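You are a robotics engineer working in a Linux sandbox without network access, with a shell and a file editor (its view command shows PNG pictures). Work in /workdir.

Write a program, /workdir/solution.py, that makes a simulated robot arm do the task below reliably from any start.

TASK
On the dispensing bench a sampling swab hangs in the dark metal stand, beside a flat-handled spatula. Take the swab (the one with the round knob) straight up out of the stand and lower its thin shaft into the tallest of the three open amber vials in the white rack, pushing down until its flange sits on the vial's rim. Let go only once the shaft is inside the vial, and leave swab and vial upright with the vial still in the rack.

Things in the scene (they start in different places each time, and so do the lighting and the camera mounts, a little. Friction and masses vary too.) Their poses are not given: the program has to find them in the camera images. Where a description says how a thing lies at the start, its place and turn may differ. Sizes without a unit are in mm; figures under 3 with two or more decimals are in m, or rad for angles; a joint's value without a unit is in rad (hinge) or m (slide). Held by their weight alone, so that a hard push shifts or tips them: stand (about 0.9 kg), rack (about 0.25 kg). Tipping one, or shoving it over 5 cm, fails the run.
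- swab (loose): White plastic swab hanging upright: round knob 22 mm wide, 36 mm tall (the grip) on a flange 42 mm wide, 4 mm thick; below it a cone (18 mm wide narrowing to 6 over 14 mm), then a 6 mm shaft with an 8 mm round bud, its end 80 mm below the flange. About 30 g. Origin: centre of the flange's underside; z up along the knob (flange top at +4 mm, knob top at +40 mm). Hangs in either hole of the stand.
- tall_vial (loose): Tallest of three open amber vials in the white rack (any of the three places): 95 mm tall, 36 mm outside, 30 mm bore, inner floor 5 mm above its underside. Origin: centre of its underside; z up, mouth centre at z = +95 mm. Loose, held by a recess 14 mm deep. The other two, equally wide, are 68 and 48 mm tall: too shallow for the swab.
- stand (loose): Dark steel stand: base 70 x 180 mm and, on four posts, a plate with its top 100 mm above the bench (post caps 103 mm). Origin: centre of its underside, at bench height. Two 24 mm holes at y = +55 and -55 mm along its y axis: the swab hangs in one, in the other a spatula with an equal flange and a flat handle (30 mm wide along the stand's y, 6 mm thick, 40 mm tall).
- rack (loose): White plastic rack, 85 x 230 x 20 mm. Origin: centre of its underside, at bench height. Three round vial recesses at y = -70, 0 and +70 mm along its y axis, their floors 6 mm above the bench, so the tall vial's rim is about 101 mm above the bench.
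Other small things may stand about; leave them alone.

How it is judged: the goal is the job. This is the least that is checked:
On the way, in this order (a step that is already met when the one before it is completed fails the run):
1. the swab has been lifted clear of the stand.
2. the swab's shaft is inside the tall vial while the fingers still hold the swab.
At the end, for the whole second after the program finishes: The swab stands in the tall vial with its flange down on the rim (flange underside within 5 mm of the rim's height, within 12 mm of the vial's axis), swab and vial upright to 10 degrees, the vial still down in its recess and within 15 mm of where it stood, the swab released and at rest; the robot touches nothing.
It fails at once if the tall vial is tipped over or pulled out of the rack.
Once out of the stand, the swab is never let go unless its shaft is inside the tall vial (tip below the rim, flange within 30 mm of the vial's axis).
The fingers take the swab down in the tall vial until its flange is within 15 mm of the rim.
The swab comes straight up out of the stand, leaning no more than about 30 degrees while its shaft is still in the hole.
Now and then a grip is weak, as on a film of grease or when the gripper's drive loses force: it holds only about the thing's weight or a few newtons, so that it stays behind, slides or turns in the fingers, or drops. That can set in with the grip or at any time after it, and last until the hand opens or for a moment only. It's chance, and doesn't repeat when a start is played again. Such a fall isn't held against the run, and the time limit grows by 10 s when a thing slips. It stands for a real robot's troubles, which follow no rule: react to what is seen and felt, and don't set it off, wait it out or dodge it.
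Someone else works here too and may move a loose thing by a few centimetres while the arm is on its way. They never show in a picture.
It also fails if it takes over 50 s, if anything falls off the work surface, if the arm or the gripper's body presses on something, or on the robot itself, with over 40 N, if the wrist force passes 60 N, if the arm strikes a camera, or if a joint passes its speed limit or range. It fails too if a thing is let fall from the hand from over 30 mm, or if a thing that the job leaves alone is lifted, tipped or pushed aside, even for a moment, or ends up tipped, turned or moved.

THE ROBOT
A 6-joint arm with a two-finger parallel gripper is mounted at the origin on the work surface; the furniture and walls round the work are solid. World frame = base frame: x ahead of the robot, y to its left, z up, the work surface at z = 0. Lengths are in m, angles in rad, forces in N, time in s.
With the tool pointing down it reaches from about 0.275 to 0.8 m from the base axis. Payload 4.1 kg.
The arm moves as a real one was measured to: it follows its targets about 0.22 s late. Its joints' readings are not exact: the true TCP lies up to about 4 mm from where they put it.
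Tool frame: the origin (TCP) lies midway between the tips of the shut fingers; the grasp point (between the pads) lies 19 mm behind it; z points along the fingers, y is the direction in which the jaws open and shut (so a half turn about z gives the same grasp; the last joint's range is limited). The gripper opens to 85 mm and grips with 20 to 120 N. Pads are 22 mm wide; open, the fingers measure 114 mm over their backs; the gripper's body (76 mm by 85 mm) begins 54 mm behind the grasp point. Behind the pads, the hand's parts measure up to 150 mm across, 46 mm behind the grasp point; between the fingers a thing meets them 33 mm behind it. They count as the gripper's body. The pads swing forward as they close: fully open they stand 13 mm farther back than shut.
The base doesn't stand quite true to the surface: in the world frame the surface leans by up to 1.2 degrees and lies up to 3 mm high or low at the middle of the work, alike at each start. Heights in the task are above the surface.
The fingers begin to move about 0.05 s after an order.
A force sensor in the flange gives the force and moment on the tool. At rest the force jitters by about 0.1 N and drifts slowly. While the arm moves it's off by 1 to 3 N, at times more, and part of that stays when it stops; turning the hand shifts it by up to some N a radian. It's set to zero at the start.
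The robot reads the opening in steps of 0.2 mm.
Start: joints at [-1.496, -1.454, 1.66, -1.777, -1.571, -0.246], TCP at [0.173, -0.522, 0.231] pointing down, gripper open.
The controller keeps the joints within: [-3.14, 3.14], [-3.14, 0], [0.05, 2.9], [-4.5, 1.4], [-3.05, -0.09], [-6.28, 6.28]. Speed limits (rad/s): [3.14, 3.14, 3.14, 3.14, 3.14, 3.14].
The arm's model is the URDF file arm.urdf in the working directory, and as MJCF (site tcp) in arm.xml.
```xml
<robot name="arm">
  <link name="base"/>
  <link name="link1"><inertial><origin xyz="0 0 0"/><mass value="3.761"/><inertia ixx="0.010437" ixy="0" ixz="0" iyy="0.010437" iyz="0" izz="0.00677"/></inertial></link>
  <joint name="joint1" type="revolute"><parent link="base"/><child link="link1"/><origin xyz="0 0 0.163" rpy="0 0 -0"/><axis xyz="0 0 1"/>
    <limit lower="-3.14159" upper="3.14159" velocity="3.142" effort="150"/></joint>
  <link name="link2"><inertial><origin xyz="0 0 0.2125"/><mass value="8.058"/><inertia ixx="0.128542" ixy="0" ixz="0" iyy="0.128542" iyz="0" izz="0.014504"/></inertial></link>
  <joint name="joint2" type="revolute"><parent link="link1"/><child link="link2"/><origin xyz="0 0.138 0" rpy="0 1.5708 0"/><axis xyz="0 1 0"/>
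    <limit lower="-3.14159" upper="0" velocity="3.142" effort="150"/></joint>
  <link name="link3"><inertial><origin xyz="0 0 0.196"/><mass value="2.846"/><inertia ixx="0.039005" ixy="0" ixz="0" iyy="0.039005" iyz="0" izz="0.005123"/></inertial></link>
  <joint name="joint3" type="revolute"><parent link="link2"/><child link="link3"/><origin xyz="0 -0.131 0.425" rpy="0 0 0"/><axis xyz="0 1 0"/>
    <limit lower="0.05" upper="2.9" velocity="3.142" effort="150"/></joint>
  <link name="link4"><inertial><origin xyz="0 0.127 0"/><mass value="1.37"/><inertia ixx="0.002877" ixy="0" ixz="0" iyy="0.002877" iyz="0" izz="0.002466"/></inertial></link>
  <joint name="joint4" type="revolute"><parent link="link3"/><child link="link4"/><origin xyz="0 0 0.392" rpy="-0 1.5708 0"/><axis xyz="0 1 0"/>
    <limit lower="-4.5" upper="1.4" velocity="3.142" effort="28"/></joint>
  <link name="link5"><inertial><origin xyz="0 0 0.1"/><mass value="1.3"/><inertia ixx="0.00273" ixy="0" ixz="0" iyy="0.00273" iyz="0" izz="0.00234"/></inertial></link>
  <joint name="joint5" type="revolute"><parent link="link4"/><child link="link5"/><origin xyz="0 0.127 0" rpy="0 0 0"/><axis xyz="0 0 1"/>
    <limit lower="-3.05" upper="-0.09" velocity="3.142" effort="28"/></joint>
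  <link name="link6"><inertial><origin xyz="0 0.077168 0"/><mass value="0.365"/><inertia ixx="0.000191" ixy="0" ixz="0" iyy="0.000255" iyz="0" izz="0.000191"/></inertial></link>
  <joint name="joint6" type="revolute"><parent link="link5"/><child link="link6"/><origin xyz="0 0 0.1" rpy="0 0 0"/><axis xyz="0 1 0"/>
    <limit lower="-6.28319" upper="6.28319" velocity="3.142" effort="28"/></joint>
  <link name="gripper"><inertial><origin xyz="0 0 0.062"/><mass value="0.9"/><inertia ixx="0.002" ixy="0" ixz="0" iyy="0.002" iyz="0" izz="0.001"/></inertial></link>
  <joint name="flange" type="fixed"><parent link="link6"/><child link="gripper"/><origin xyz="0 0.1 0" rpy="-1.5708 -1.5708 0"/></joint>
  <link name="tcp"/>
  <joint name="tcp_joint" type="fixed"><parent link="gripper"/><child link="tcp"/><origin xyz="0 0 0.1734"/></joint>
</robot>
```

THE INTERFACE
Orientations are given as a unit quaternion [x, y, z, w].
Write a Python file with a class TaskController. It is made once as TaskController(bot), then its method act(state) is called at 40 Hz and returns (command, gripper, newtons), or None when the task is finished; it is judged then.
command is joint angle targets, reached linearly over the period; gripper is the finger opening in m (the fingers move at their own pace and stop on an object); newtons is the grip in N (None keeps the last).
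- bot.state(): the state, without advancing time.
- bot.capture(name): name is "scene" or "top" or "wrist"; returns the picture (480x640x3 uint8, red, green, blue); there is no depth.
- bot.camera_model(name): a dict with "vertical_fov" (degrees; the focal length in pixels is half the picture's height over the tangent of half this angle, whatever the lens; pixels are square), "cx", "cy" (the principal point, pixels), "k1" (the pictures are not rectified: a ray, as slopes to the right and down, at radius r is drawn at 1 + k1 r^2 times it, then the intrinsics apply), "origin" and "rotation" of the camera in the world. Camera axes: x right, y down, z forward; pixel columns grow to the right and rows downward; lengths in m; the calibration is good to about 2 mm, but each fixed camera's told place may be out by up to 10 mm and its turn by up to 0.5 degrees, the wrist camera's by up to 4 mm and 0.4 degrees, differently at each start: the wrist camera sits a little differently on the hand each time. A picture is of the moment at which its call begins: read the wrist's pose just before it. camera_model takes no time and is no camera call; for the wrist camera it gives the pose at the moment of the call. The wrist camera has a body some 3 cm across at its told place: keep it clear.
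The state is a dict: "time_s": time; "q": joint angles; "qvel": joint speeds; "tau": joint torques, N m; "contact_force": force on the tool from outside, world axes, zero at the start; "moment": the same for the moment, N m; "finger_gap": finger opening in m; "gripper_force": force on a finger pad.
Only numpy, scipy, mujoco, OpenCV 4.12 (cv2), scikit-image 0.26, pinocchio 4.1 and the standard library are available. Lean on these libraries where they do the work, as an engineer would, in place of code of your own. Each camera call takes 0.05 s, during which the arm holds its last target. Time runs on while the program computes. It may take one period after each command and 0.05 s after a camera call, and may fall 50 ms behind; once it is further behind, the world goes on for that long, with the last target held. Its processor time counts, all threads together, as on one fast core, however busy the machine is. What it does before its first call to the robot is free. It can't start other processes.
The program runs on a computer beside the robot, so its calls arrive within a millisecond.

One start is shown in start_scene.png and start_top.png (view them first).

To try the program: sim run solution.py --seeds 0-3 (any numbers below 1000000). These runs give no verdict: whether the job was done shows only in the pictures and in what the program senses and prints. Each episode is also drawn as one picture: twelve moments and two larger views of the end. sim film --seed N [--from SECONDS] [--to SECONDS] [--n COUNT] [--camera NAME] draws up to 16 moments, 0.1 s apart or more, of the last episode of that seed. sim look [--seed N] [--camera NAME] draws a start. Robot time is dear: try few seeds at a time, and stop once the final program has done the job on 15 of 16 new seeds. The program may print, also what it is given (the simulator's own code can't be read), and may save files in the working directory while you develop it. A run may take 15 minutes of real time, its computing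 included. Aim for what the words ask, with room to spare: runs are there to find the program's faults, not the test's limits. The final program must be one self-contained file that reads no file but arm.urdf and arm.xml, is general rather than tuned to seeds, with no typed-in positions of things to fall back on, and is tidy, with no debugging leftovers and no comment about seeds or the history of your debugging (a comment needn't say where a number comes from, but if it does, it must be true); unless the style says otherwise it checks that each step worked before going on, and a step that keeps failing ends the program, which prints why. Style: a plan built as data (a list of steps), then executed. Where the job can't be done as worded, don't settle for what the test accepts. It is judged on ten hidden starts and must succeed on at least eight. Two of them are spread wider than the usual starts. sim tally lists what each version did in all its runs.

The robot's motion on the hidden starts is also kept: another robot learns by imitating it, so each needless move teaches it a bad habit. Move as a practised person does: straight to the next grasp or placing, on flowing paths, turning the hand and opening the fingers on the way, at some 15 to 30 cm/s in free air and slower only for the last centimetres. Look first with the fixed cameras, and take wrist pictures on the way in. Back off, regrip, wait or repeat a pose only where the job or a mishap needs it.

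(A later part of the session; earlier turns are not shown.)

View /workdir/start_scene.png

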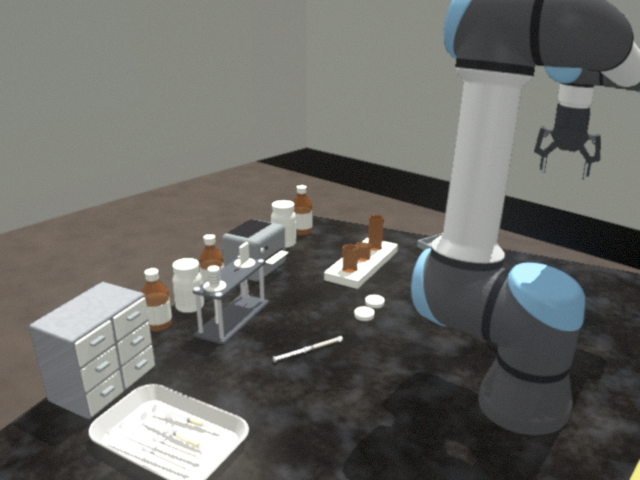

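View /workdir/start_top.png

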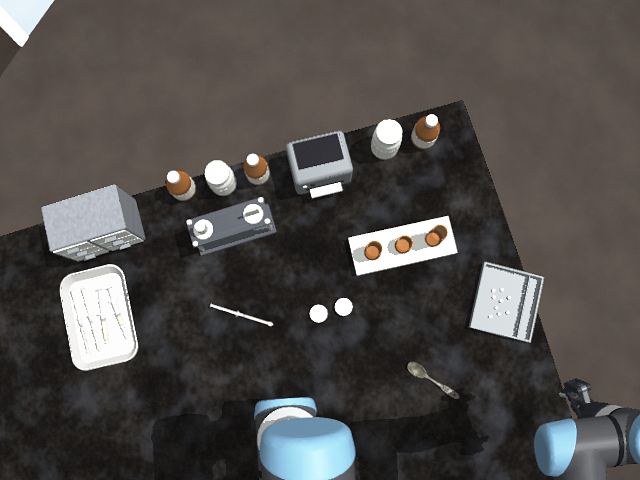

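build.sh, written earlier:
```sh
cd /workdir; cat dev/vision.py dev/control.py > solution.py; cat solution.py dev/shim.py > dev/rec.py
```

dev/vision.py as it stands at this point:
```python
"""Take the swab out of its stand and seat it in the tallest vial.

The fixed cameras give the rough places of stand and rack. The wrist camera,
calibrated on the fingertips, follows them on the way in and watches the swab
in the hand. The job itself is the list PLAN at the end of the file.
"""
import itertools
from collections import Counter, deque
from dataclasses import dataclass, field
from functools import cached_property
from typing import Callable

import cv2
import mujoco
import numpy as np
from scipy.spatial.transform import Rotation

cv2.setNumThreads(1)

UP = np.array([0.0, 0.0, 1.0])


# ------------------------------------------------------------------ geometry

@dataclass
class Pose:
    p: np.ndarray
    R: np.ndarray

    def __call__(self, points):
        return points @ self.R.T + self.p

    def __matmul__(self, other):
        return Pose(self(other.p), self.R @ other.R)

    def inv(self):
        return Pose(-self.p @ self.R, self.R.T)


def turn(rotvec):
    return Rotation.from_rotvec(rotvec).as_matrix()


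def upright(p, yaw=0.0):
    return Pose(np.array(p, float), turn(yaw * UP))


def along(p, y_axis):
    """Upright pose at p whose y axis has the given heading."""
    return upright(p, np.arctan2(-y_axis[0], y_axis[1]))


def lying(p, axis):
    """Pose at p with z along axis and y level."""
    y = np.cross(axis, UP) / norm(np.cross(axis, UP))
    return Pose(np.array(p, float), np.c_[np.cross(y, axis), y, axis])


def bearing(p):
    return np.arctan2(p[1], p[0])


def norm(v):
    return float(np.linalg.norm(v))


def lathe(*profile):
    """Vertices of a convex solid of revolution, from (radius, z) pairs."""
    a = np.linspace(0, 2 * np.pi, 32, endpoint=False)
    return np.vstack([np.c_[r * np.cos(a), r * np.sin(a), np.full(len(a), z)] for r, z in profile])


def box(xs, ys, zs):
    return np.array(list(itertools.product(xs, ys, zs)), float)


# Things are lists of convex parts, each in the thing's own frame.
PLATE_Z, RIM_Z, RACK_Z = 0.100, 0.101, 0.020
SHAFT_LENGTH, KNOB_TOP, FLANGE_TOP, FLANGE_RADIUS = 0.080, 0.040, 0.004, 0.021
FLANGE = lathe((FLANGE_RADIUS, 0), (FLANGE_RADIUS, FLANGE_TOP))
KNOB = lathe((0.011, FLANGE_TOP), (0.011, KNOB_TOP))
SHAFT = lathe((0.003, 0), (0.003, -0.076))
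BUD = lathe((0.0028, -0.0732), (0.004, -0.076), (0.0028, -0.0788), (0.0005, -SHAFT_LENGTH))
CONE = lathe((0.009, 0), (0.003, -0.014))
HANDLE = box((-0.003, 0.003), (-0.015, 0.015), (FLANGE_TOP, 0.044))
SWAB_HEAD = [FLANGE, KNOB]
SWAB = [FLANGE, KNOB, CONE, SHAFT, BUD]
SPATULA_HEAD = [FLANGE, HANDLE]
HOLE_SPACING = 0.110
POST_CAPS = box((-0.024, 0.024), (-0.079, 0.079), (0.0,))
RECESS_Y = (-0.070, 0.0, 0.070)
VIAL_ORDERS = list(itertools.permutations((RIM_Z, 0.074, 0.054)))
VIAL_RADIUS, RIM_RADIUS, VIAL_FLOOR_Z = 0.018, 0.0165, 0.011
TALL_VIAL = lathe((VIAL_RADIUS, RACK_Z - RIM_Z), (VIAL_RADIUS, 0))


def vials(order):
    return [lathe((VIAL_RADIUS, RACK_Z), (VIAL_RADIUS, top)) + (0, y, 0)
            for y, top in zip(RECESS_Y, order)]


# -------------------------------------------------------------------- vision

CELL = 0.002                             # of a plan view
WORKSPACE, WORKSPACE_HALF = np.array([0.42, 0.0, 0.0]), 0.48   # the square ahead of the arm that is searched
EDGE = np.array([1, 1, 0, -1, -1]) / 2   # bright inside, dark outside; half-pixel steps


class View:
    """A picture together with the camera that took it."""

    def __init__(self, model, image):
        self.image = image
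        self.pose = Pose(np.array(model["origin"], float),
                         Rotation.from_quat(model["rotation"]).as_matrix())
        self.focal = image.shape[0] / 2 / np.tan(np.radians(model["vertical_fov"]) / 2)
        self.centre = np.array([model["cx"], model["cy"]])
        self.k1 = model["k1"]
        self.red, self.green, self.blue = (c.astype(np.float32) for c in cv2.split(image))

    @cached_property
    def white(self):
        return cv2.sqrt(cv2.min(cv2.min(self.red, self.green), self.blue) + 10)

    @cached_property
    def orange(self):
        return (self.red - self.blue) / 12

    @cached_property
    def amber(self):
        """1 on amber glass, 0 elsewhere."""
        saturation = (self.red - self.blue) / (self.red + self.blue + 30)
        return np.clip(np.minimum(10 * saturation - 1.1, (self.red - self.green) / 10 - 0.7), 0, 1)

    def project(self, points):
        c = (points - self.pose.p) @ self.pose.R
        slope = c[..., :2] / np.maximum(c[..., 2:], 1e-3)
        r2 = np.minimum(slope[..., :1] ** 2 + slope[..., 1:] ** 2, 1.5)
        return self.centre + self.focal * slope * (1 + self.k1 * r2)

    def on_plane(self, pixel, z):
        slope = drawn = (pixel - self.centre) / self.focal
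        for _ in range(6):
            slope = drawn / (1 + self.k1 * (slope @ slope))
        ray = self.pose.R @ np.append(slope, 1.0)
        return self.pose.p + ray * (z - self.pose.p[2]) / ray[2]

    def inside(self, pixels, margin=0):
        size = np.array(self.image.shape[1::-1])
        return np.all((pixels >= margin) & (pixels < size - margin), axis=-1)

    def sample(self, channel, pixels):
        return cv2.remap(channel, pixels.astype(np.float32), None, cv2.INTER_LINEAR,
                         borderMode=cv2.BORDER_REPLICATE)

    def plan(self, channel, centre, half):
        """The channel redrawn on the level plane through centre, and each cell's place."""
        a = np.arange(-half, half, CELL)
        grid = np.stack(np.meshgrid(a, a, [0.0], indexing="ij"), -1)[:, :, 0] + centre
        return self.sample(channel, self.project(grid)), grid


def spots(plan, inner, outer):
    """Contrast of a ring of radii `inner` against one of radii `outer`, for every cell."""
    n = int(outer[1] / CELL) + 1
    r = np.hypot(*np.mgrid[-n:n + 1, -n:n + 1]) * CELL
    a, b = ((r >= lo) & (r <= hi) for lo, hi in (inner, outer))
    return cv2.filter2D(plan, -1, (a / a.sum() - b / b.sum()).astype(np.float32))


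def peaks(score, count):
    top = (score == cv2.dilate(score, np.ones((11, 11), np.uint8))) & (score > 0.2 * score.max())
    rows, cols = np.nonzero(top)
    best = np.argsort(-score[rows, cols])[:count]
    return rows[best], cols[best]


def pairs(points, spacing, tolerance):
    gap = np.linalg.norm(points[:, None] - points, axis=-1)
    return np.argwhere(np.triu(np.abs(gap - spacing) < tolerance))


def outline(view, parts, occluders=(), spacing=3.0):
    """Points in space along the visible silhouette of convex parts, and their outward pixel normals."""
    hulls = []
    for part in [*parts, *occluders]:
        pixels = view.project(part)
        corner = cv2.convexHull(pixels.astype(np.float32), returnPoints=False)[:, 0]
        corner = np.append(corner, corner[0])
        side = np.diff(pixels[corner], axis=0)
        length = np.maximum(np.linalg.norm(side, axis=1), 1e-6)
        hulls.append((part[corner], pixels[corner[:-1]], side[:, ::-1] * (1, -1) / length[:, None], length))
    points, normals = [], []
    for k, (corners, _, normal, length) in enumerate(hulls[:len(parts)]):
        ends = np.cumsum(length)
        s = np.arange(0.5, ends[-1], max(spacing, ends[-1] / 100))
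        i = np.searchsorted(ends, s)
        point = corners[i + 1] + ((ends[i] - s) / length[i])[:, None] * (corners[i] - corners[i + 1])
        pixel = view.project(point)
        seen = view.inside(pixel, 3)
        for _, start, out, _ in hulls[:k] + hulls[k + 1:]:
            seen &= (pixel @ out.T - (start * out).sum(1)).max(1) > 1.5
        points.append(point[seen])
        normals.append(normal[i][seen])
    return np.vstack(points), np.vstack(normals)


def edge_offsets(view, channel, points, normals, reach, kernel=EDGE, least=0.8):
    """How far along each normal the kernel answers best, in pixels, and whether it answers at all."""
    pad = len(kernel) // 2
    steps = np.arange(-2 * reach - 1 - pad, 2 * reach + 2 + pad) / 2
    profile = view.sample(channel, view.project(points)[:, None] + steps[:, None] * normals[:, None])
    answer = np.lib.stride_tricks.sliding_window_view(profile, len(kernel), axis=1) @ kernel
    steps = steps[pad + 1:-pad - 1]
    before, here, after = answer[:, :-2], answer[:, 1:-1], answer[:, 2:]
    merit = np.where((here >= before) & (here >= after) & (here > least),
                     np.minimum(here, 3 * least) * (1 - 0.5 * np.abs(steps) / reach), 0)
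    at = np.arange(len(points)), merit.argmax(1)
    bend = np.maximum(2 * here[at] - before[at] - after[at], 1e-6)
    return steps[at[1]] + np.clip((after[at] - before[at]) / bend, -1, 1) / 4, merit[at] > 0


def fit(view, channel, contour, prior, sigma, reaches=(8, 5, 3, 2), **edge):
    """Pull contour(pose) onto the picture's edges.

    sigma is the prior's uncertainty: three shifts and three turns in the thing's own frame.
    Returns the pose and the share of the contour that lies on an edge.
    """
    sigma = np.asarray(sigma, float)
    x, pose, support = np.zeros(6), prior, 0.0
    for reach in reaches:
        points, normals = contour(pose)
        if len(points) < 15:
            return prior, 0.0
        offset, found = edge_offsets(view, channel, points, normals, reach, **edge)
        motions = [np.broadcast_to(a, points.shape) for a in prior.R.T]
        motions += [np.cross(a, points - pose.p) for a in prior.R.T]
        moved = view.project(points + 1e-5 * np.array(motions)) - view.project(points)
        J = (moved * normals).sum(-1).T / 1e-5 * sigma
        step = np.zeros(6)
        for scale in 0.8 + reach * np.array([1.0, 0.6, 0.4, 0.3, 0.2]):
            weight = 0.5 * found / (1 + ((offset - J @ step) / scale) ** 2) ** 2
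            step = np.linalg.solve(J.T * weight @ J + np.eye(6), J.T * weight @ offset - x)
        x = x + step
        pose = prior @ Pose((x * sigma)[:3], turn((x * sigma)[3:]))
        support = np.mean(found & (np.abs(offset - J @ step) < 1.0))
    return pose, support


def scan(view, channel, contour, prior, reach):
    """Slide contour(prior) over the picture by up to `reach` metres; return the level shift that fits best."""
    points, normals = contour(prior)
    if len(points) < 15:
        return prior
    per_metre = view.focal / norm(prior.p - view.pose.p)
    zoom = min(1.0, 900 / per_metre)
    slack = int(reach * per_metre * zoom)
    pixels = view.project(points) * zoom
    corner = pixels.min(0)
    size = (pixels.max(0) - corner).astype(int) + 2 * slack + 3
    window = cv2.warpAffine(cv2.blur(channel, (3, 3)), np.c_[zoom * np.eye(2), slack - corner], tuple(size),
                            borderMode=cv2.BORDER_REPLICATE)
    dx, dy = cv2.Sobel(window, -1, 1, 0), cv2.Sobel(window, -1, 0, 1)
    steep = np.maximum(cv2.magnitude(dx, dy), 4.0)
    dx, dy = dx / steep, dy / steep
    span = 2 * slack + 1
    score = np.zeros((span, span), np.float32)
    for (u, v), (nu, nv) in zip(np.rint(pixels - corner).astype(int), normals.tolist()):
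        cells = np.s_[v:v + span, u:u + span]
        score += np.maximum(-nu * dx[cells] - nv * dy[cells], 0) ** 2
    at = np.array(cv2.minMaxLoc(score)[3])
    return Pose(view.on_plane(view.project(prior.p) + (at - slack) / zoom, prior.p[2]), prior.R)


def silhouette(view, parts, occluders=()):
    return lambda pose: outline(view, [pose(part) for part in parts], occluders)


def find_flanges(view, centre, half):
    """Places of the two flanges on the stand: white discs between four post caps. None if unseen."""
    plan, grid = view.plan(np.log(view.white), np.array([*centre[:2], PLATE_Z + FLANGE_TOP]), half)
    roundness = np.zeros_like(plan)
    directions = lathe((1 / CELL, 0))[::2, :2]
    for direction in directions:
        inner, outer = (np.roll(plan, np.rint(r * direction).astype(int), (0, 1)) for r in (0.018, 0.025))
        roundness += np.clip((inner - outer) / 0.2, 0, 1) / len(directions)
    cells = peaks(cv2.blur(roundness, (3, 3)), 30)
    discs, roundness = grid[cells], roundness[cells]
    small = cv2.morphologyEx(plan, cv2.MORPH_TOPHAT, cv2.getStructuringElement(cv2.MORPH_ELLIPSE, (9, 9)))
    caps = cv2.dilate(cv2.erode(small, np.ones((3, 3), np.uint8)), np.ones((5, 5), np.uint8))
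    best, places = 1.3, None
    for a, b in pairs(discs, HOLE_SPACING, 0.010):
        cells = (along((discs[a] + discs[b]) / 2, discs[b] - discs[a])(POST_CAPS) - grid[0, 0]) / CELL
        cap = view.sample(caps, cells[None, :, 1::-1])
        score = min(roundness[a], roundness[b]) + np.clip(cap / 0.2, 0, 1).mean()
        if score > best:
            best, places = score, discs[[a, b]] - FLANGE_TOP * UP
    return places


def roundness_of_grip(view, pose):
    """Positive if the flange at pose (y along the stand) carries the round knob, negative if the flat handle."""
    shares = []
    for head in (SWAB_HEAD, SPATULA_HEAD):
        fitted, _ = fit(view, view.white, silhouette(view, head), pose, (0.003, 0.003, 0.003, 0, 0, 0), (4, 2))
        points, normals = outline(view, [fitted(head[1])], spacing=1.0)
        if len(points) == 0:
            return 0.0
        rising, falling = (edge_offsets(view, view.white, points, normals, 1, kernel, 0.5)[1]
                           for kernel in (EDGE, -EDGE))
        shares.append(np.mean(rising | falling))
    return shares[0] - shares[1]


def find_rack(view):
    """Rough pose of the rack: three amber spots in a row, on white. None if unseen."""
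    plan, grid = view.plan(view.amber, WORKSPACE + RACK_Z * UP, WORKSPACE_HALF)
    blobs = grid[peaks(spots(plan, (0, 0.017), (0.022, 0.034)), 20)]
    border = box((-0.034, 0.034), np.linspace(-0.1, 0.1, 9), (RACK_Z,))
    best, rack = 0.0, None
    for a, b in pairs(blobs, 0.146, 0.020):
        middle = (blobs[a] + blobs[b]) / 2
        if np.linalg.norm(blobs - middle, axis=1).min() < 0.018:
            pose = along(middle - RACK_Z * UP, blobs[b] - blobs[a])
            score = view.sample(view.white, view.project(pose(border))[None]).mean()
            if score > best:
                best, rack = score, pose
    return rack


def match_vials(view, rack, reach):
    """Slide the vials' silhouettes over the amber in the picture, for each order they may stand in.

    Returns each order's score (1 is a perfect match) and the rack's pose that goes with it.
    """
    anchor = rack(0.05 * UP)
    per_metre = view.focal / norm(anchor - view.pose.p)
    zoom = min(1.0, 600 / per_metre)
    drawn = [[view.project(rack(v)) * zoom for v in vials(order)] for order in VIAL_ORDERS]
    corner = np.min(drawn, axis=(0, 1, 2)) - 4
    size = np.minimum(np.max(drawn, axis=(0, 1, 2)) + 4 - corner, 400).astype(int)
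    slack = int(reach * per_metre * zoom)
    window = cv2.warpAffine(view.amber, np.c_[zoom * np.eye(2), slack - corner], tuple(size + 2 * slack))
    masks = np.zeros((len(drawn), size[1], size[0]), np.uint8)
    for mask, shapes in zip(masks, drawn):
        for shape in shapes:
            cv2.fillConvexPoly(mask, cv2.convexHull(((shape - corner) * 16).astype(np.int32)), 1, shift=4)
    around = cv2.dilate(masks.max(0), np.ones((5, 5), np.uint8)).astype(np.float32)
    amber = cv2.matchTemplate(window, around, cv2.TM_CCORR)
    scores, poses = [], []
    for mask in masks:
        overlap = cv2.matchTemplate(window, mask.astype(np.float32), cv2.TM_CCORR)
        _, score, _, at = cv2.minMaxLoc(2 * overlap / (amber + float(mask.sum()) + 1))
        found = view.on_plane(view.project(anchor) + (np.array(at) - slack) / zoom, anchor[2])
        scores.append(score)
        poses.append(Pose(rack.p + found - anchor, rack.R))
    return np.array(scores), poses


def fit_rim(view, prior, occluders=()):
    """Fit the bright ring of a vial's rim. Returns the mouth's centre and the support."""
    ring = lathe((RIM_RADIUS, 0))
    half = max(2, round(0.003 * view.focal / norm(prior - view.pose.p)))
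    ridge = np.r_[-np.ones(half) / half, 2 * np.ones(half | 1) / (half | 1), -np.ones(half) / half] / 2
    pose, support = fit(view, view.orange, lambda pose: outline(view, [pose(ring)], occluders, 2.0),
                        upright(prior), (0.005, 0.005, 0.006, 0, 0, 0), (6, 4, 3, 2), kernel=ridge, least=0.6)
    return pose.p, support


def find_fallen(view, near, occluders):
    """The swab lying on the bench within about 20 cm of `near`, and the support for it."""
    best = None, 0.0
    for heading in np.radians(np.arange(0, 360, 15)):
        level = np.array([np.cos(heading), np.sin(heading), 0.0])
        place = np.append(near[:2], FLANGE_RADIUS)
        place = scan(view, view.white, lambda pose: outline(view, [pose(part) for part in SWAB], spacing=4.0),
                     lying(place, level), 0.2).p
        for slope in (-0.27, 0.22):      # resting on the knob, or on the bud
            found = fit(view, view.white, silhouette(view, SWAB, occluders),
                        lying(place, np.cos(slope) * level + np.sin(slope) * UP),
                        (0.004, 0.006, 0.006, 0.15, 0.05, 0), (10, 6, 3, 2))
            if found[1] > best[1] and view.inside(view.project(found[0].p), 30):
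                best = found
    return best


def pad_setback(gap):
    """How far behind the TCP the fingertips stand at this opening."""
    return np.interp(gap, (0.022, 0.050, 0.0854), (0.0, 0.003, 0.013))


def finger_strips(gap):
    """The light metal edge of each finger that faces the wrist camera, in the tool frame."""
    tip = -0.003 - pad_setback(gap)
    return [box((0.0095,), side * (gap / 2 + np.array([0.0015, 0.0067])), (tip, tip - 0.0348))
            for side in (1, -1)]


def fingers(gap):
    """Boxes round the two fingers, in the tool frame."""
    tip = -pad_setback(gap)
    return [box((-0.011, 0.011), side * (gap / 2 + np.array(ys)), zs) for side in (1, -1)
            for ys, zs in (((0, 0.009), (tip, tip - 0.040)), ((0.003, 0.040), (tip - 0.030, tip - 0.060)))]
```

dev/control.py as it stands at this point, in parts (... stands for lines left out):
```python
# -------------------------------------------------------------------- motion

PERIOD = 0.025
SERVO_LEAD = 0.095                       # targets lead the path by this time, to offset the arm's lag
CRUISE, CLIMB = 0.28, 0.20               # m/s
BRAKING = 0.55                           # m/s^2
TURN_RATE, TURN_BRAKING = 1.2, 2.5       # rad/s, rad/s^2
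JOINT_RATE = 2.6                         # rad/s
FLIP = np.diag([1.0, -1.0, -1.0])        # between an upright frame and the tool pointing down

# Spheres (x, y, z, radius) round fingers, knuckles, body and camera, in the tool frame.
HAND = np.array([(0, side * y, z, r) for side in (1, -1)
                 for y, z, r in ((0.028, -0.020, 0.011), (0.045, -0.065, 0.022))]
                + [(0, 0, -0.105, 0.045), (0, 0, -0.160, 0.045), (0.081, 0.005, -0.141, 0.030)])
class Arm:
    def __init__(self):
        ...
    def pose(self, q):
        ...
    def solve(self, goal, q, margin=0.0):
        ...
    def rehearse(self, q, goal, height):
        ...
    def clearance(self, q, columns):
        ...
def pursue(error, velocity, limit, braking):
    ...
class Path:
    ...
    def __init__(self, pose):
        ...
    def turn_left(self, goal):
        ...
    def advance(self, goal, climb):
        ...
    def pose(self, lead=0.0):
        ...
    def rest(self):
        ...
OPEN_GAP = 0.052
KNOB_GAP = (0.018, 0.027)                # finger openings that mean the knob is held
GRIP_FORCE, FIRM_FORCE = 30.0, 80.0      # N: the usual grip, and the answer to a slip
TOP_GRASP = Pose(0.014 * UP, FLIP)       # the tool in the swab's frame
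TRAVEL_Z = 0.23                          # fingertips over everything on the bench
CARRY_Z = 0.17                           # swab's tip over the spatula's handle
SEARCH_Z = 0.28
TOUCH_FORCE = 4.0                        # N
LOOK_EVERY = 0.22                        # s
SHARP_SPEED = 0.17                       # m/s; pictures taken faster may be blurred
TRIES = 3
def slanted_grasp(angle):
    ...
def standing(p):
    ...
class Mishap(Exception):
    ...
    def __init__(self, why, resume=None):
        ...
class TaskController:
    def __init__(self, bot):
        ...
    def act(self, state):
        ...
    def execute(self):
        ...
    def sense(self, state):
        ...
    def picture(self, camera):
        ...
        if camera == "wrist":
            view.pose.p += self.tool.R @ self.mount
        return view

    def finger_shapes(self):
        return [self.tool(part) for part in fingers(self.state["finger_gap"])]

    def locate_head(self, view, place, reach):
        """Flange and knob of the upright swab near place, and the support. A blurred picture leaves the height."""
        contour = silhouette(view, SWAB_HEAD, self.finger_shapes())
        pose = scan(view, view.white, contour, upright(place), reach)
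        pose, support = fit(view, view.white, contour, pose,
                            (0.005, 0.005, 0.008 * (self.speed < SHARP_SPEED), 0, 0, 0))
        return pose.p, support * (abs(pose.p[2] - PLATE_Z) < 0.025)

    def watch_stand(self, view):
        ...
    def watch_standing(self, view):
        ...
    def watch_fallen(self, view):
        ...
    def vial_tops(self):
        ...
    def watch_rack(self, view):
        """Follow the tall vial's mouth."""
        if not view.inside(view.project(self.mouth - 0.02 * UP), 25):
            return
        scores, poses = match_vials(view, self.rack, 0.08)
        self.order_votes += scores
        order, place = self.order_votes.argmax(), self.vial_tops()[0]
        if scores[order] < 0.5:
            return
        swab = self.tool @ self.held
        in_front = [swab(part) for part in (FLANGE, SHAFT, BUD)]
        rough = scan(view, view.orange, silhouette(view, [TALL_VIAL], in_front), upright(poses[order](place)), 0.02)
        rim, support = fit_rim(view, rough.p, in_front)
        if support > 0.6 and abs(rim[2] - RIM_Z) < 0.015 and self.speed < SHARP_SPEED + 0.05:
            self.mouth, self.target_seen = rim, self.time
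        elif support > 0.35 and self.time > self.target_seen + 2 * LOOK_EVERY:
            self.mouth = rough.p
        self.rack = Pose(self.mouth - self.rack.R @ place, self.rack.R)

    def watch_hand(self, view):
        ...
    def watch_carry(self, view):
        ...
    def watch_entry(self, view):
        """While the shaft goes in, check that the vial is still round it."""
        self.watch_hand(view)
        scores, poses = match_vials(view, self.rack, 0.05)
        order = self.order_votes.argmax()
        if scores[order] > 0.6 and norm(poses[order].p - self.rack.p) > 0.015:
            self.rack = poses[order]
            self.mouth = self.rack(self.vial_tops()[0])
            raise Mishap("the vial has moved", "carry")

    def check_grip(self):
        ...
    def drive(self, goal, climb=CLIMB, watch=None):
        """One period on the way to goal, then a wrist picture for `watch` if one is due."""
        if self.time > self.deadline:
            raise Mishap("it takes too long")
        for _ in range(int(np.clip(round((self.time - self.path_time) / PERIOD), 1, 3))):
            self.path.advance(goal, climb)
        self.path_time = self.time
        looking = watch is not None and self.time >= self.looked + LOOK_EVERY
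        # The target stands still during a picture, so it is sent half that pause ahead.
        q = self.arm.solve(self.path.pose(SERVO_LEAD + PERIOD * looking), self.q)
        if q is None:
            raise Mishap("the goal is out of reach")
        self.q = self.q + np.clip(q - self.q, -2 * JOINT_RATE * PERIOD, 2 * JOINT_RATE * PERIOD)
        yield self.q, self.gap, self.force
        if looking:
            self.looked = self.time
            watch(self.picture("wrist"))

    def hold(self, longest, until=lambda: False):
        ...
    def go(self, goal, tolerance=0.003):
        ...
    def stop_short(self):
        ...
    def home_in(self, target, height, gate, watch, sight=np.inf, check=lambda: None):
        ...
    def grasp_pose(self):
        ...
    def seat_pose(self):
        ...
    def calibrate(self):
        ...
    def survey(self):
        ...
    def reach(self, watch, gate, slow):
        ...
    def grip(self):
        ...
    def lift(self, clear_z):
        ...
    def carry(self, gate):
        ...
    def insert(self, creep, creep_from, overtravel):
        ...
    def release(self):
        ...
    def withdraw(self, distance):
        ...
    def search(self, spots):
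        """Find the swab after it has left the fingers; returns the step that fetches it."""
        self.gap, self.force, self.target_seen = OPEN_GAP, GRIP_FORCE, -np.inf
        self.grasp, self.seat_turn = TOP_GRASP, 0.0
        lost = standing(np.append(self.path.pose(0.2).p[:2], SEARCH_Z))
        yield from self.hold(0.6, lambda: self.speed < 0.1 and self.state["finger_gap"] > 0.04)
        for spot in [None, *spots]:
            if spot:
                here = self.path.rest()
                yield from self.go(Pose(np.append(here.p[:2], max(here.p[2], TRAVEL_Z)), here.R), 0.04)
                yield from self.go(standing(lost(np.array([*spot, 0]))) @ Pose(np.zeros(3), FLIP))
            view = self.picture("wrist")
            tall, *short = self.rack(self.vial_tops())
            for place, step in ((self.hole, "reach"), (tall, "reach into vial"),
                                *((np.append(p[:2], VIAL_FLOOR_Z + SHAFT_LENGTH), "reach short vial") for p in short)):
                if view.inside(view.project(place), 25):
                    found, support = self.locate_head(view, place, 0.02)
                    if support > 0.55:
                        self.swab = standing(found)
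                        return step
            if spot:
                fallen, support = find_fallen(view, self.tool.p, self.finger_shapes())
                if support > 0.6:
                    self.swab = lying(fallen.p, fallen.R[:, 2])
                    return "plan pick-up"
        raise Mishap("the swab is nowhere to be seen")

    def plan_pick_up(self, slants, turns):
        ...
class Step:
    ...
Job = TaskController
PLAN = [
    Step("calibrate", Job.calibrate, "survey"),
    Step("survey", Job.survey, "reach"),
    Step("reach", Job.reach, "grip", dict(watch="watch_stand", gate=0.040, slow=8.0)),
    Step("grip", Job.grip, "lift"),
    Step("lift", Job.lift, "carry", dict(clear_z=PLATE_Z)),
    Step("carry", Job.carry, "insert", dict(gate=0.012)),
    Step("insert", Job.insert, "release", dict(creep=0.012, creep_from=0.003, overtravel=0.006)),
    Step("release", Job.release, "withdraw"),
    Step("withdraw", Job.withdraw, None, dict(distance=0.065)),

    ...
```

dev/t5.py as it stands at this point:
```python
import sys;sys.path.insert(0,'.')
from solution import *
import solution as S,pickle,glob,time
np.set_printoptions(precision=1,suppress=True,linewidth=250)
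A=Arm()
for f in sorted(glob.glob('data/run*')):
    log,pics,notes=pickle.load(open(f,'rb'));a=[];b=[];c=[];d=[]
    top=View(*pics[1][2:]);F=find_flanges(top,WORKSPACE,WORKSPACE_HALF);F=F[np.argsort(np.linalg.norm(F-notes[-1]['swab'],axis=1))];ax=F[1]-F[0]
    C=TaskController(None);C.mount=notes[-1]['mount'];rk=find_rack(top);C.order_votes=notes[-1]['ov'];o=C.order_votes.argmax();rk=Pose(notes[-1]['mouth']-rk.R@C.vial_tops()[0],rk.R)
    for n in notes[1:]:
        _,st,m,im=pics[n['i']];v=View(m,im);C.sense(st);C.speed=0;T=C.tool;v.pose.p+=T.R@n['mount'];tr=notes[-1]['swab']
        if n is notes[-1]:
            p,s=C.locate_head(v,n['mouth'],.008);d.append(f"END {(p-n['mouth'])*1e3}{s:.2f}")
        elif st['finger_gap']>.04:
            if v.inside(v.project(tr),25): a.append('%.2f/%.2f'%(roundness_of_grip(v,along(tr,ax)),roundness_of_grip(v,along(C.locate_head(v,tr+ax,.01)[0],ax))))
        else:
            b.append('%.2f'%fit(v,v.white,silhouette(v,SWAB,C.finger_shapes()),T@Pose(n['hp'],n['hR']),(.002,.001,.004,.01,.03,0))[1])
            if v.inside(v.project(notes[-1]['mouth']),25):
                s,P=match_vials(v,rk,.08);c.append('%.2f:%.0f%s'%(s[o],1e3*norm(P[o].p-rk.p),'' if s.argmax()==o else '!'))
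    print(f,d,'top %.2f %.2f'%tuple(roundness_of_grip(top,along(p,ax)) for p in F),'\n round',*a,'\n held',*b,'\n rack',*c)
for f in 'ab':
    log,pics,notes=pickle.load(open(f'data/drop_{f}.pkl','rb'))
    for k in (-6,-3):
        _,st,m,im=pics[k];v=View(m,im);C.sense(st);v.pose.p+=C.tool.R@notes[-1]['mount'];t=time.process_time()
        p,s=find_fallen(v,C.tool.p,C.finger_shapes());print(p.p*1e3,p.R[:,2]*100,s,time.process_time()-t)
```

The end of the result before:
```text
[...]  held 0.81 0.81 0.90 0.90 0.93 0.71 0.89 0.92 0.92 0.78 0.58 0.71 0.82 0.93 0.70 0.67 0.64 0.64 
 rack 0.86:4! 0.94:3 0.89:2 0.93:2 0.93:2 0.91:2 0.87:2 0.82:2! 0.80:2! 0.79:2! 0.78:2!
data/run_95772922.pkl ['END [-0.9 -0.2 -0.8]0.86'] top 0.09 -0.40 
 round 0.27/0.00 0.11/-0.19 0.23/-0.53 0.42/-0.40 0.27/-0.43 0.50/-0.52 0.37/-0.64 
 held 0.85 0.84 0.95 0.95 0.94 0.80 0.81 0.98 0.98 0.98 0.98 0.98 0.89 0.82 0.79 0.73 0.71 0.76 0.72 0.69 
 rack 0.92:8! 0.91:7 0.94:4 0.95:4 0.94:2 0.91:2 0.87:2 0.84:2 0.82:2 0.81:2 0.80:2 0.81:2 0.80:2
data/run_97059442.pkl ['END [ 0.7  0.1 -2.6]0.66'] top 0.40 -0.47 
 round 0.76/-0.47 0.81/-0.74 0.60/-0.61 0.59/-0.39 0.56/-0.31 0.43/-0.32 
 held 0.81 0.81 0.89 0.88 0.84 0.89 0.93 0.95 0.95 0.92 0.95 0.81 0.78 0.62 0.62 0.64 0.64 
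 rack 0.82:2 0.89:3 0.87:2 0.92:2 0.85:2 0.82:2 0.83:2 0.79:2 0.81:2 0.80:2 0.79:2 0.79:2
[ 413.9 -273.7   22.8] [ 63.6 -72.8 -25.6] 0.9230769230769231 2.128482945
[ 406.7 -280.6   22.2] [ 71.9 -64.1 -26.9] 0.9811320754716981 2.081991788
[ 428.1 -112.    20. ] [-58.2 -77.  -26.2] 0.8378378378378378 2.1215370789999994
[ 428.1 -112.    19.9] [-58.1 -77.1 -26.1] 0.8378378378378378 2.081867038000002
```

```bash
cd /workdir; python3 - <<'E'
s=open('dev/vision.py').read()
a=s.index('def match_vials');b=s.index('def fit_rim')
s=s[:a]+'''def paint(size, shapes):
    """A float mask of the given (width, height) with the shapes' convex hulls filled in."""
    mask = np.zeros(size[::-1], np.uint8)
    for shape in shapes:
        cv2.fillConvexPoly(mask, cv2.convexHull((shape * 16).astype(np.int32)), 1, shift=4)
    return mask.astype(np.float32)


def match_vials(view, rack, reach, occluders=()):
    """Slide the vials' silhouettes over the amber in the picture, for each order they may stand in.

    Returns each order's score (1 is a perfect match) and the rack's pose that goes with it.
    """
    anchor = rack(0.05 * UP)
    per_metre = view.focal / norm(anchor - view.pose.p)
    zoom = min(1.0, 600 / per_metre)
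    drawn = np.array([[view.project(rack(vial)) * zoom for vial in vials(order)] for order in VIAL_ORDERS])
    corner = drawn.min((0, 1, 2)) - 4
    size = np.minimum(drawn.max((0, 1, 2)) + 4 - corner, 400).astype(int)
    slack = int(reach * per_metre * zoom)
    clear = 1 - paint(view.image.shape[1::-1], [view.project(part) for part in occluders])
    amber, clear = (cv2.warpAffine(channel, np.c_[zoom * np.eye(2), slack - corner], tuple(size + 2 * slack))
                    for channel in (view.amber * clear, clear))
    masks = [paint(size, shapes - corner) for shapes in drawn]
    present = cv2.matchTemplate(amber, cv2.dilate(np.max(masks, 0), np.ones((5, 5), np.uint8)), cv2.TM_CCORR)
    scores, poses = [], []
    for mask in masks:
        overlap, expected = (cv2.matchTemplate(window, mask, cv2.TM_CCORR) for window in (amber, clear))
        expected = 0.8 * expected + 0.2 * float(mask.sum())      # hiding the vials is no way to match them
        _, score, _, at = cv2.minMaxLoc(2 * overlap / (present + expected + 1))
        found = view.on_plane(view.project(anchor) + (np.array(at) - slack) / zoom, anchor[2])
        scores.append(score)
        poses.append(Pose(rack.p + found - anchor, rack.R))
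    return np.array(scores), poses


'''+s[b:]
s=s.replace("((0.003, 0.040), (tip - 0.030, tip - 0.060)))]","((0.003, 0.045), (tip - 0.030, tip - 0.075)))]")
s=s.replace("    zoom = min(1.0, 900 / per_metre)\n    slack = int(reach * per_metre * zoom)\n    pixels","    zoom = min(1.0, min(900, 100 / reach) / per_metre)\n    slack = int(reach * per_metre * zoom)\n    pixels")
a=s.index('    best = None, 0.0');b=s.index('def pad_setback')
s=s[:a]+'''    def sparse(pose):
        return outline(view, [pose(part) for part in (FLANGE, KNOB, SHAFT)], occluders=(), spacing=4.0)

    sigma = (0.004, 0.006, 0.006, 0.15, 0.05, 0)
    rough = []
    for heading in np.radians(np.arange(0, 360, 18)):
        start = lying(np.append(near[:2], FLANGE_RADIUS), np.array([np.cos(heading), np.sin(heading), 0.0]))
        rough.append(fit(view, view.white, sparse, scan(view, view.white, sparse, start, 0.2), sigma, (10, 5)))
    rough.sort(key=lambda found: -found[1])
    fine = [fit(view, view.white, silhouette(view, SWAB, occluders), pose @ Pose(np.zeros(3), turn([0, slope, 0])),
                sigma, (10, 6, 3, 2))
            for pose, _ in rough[:4] for slope in (-0.27, 0.22)]     # resting on the knob, or on the bud
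    return max(fine, key=lambda found: found[1] * view.inside(view.project(found[0].p), 30))


'''+s[b:]
s=s.replace("occluders=(), spacing=4.0)\n\n    sigma","spacing=4.0)\n\n    sigma")
open('dev/vision.py','w').write(s)
s=open('dev/control.py').read()
s=s.replace("-2 * JOINT_RATE * PERIOD, 2 * JOINT_RATE * PERIOD","-JOINT_RATE * PERIOD, JOINT_RATE * PERIOD").replace("JOINT_RATE = 2.6 ","JOINT_RATE = 2.8 ")
s=s.replace('''    def locate_head(''','''    def hand_shapes(self):
        """What hides the bench from the wrist camera while the swab is held."""
        return self.finger_shapes() + [(self.tool @ self.held)(part) for part in (FLANGE, KNOB, SHAFT, BUD)]

    def locate_head(''')
s=s.replace('''        scores, poses = match_vials(view, self.rack, 0.08)
        self.order_votes += scores
        order, place = self.order_votes.argmax(), self.vial_tops()[0]
        if scores[order] < 0.5:
            return
        swab = self.tool @ self.held
        in_front = [swab(part) for part in (FLANGE, SHAFT, BUD)]
        rough = scan(view, view.orange, silhouette(view, [TALL_VIAL], in_front), upright(poses[order](place)), 0.02)
''','''        in_front = self.hand_shapes()
        scores, poses = match_vials(view, self.rack, 0.08, in_front)
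        self.order_votes += scores
        order = self.order_votes.argmax()
        if scores[order] < 0.5:
            return
        self.rack = poses[order]
        rough = upright(self.rack(self.vial_tops()[0]))
        rough = scan(view, view.orange, silhouette(view, [TALL_VIAL], in_front), rough, 0.02)
''')
s=s.replace('''        elif support > 0.35 and self.time > self.target_seen + 2 * LOOK_EVERY:
            self.mouth = rough.p
        self.rack = Pose(self.mouth - self.rack.R @ place, self.rack.R)
''','''        elif self.time > self.target_seen + 2 * LOOK_EVERY or norm((rough.p - self.mouth)[:2]) > 0.012:
            self.mouth = rough.p if support > 0.35 else self.rack(self.vial_tops()[0])
            self.target_seen = -np.inf
''')
s=s.replace("match_vials(view, self.rack, 0.05)","match_vials(view, self.rack, 0.05, self.hand_shapes())")
s=s.replace("tall, *short = self.rack(self.vial_tops())","short = self.rack(self.vial_tops())[1:]").replace('(tall, "reach into vial")','(self.mouth, "reach into vial")')
open('dev/control.py','w').write(s)
E
sed -i 's/s,P=match_vials(v,rk,.08);/C.held=Pose(n["hp"],n["hR"]);s,P=match_vials(v,rk,.08,C.hand_shapes());/' dev/t5.py; sh dev/build.sh; python3 dev/t5.py | grep -v -e round -e data/
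```

```text
 held 0.71 0.75 0.87 0.75 0.91 0.96 0.96 0.96 0.95 0.65 0.72 0.85 0.80 0.82 
 rack 0.91:4 0.92:8 0.87:5 0.83:3 0.83:2 0.81:0 0.80:0 0.81:0 0.81:0 0.81:2 0.81:2
 held 0.70 0.81 0.95 0.86 0.92 0.74 0.79 0.92 0.93 0.88 0.95 0.96 0.79 0.69 0.69 0.68 
 rack 0.91:4 0.95:5 0.95:4 0.96:2 0.95:2 0.95:2 0.94:2 0.93:2 0.92:2 0.92:2 0.92:2
 held 0.72 0.75 0.89 0.77 0.89 0.88 0.91 0.91 0.83 0.90 0.83 0.92 0.78 0.90 0.69 0.67 0.68 0.71 0.69 
 rack 0.93:2 0.92:2 0.93:2 0.94:2 0.94:2 0.93:2 0.92:2 0.91:2 0.90:2 0.90:2 0.90:2 0.90:2
 held 0.82 0.84 0.86 0.82 0.76 0.79 0.79 0.90 0.69 0.62 0.73 0.89 0.92 0.75 0.65 0.64 0.61 
 rack 0.94:4 0.94:5 0.94:3 0.95:4 0.94:4 0.93:4 0.88:4 0.81:4! 0.77:4! 0.76:4! 0.75:4!
 held 0.58 0.76 0.86 0.81 0.80 0.93 0.95 0.93 0.93 0.93 0.93 0.93 0.78 0.82 0.68 0.65 0.61 0.61 
 rack 0.89:5 0.89:5 0.90:7 0.91:7 0.91:7 0.90:7 0.90:7 0.89:7 0.89:7! 0.88:7!
 held 0.71 0.81 0.80 0.82 0.86 0.86 0.86 0.89 0.61 0.65 0.71 0.80 0.79 0.71 0.65 0.67 0.67 0.67 0.67 
 rack 0.77:3 0.76:5 0.83:8 0.85:6 0.85:4 0.84:6 0.79:6 0.72:6! 0.69:6! 0.69:6! 0.67:6! 0.65:6!
 held 0.81 0.81 0.90 0.90 0.93 0.71 0.89 0.92 0.92 0.78 0.58 0.71 0.82 0.93 0.70 0.67 0.64 0.64 
 rack 0.93:4 0.94:3 0.89:2 0.93:2 0.94:2 0.94:2 0.93:2 0.92:2 0.91:2 0.90:2 0.90:2
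 held 0.85 0.84 0.95 0.95 0.94 0.80 0.81 0.98 0.98 0.98 0.98 0.98 0.89 0.82 0.79 0.73 0.71 0.76 0.72 0.69 
 rack 0.92:8! 0.91:7 0.94:4 0.95:4 0.95:2 0.94:2 0.94:2 0.93:2 0.92:2 0.92:2 0.92:2 0.92:2 0.92:2
 held 0.81 0.81 0.89 0.88 0.84 0.89 0.93 0.95 0.95 0.92 0.95 0.81 0.78 0.62 0.62 0.64 0.64 
 rack 0.85:3 0.89:3 0.87:2 0.92:2 0.85:2 0.84:2 0.86:2 0.86:2 0.90:2 0.90:2 0.91:2 0.91:2
[ 413.  -273.6   20.8] [ 59.9 -72.5 -34. ] 0.9090909090909091 0.6353496659999998
[ 405.6 -280.6   20.2] [ 67.  -63.8 -37.9] 1.0 0.6126846840000013
[ 427.5 -111.    18.5] [-33.3 -91.3  23.6] 0.7297297297297297 0.5988230569999988
[ 427.  -111.5   18. ] [-57.8 -77.8 -24.7] 0.8309859154929577 0.6078873470000001
```

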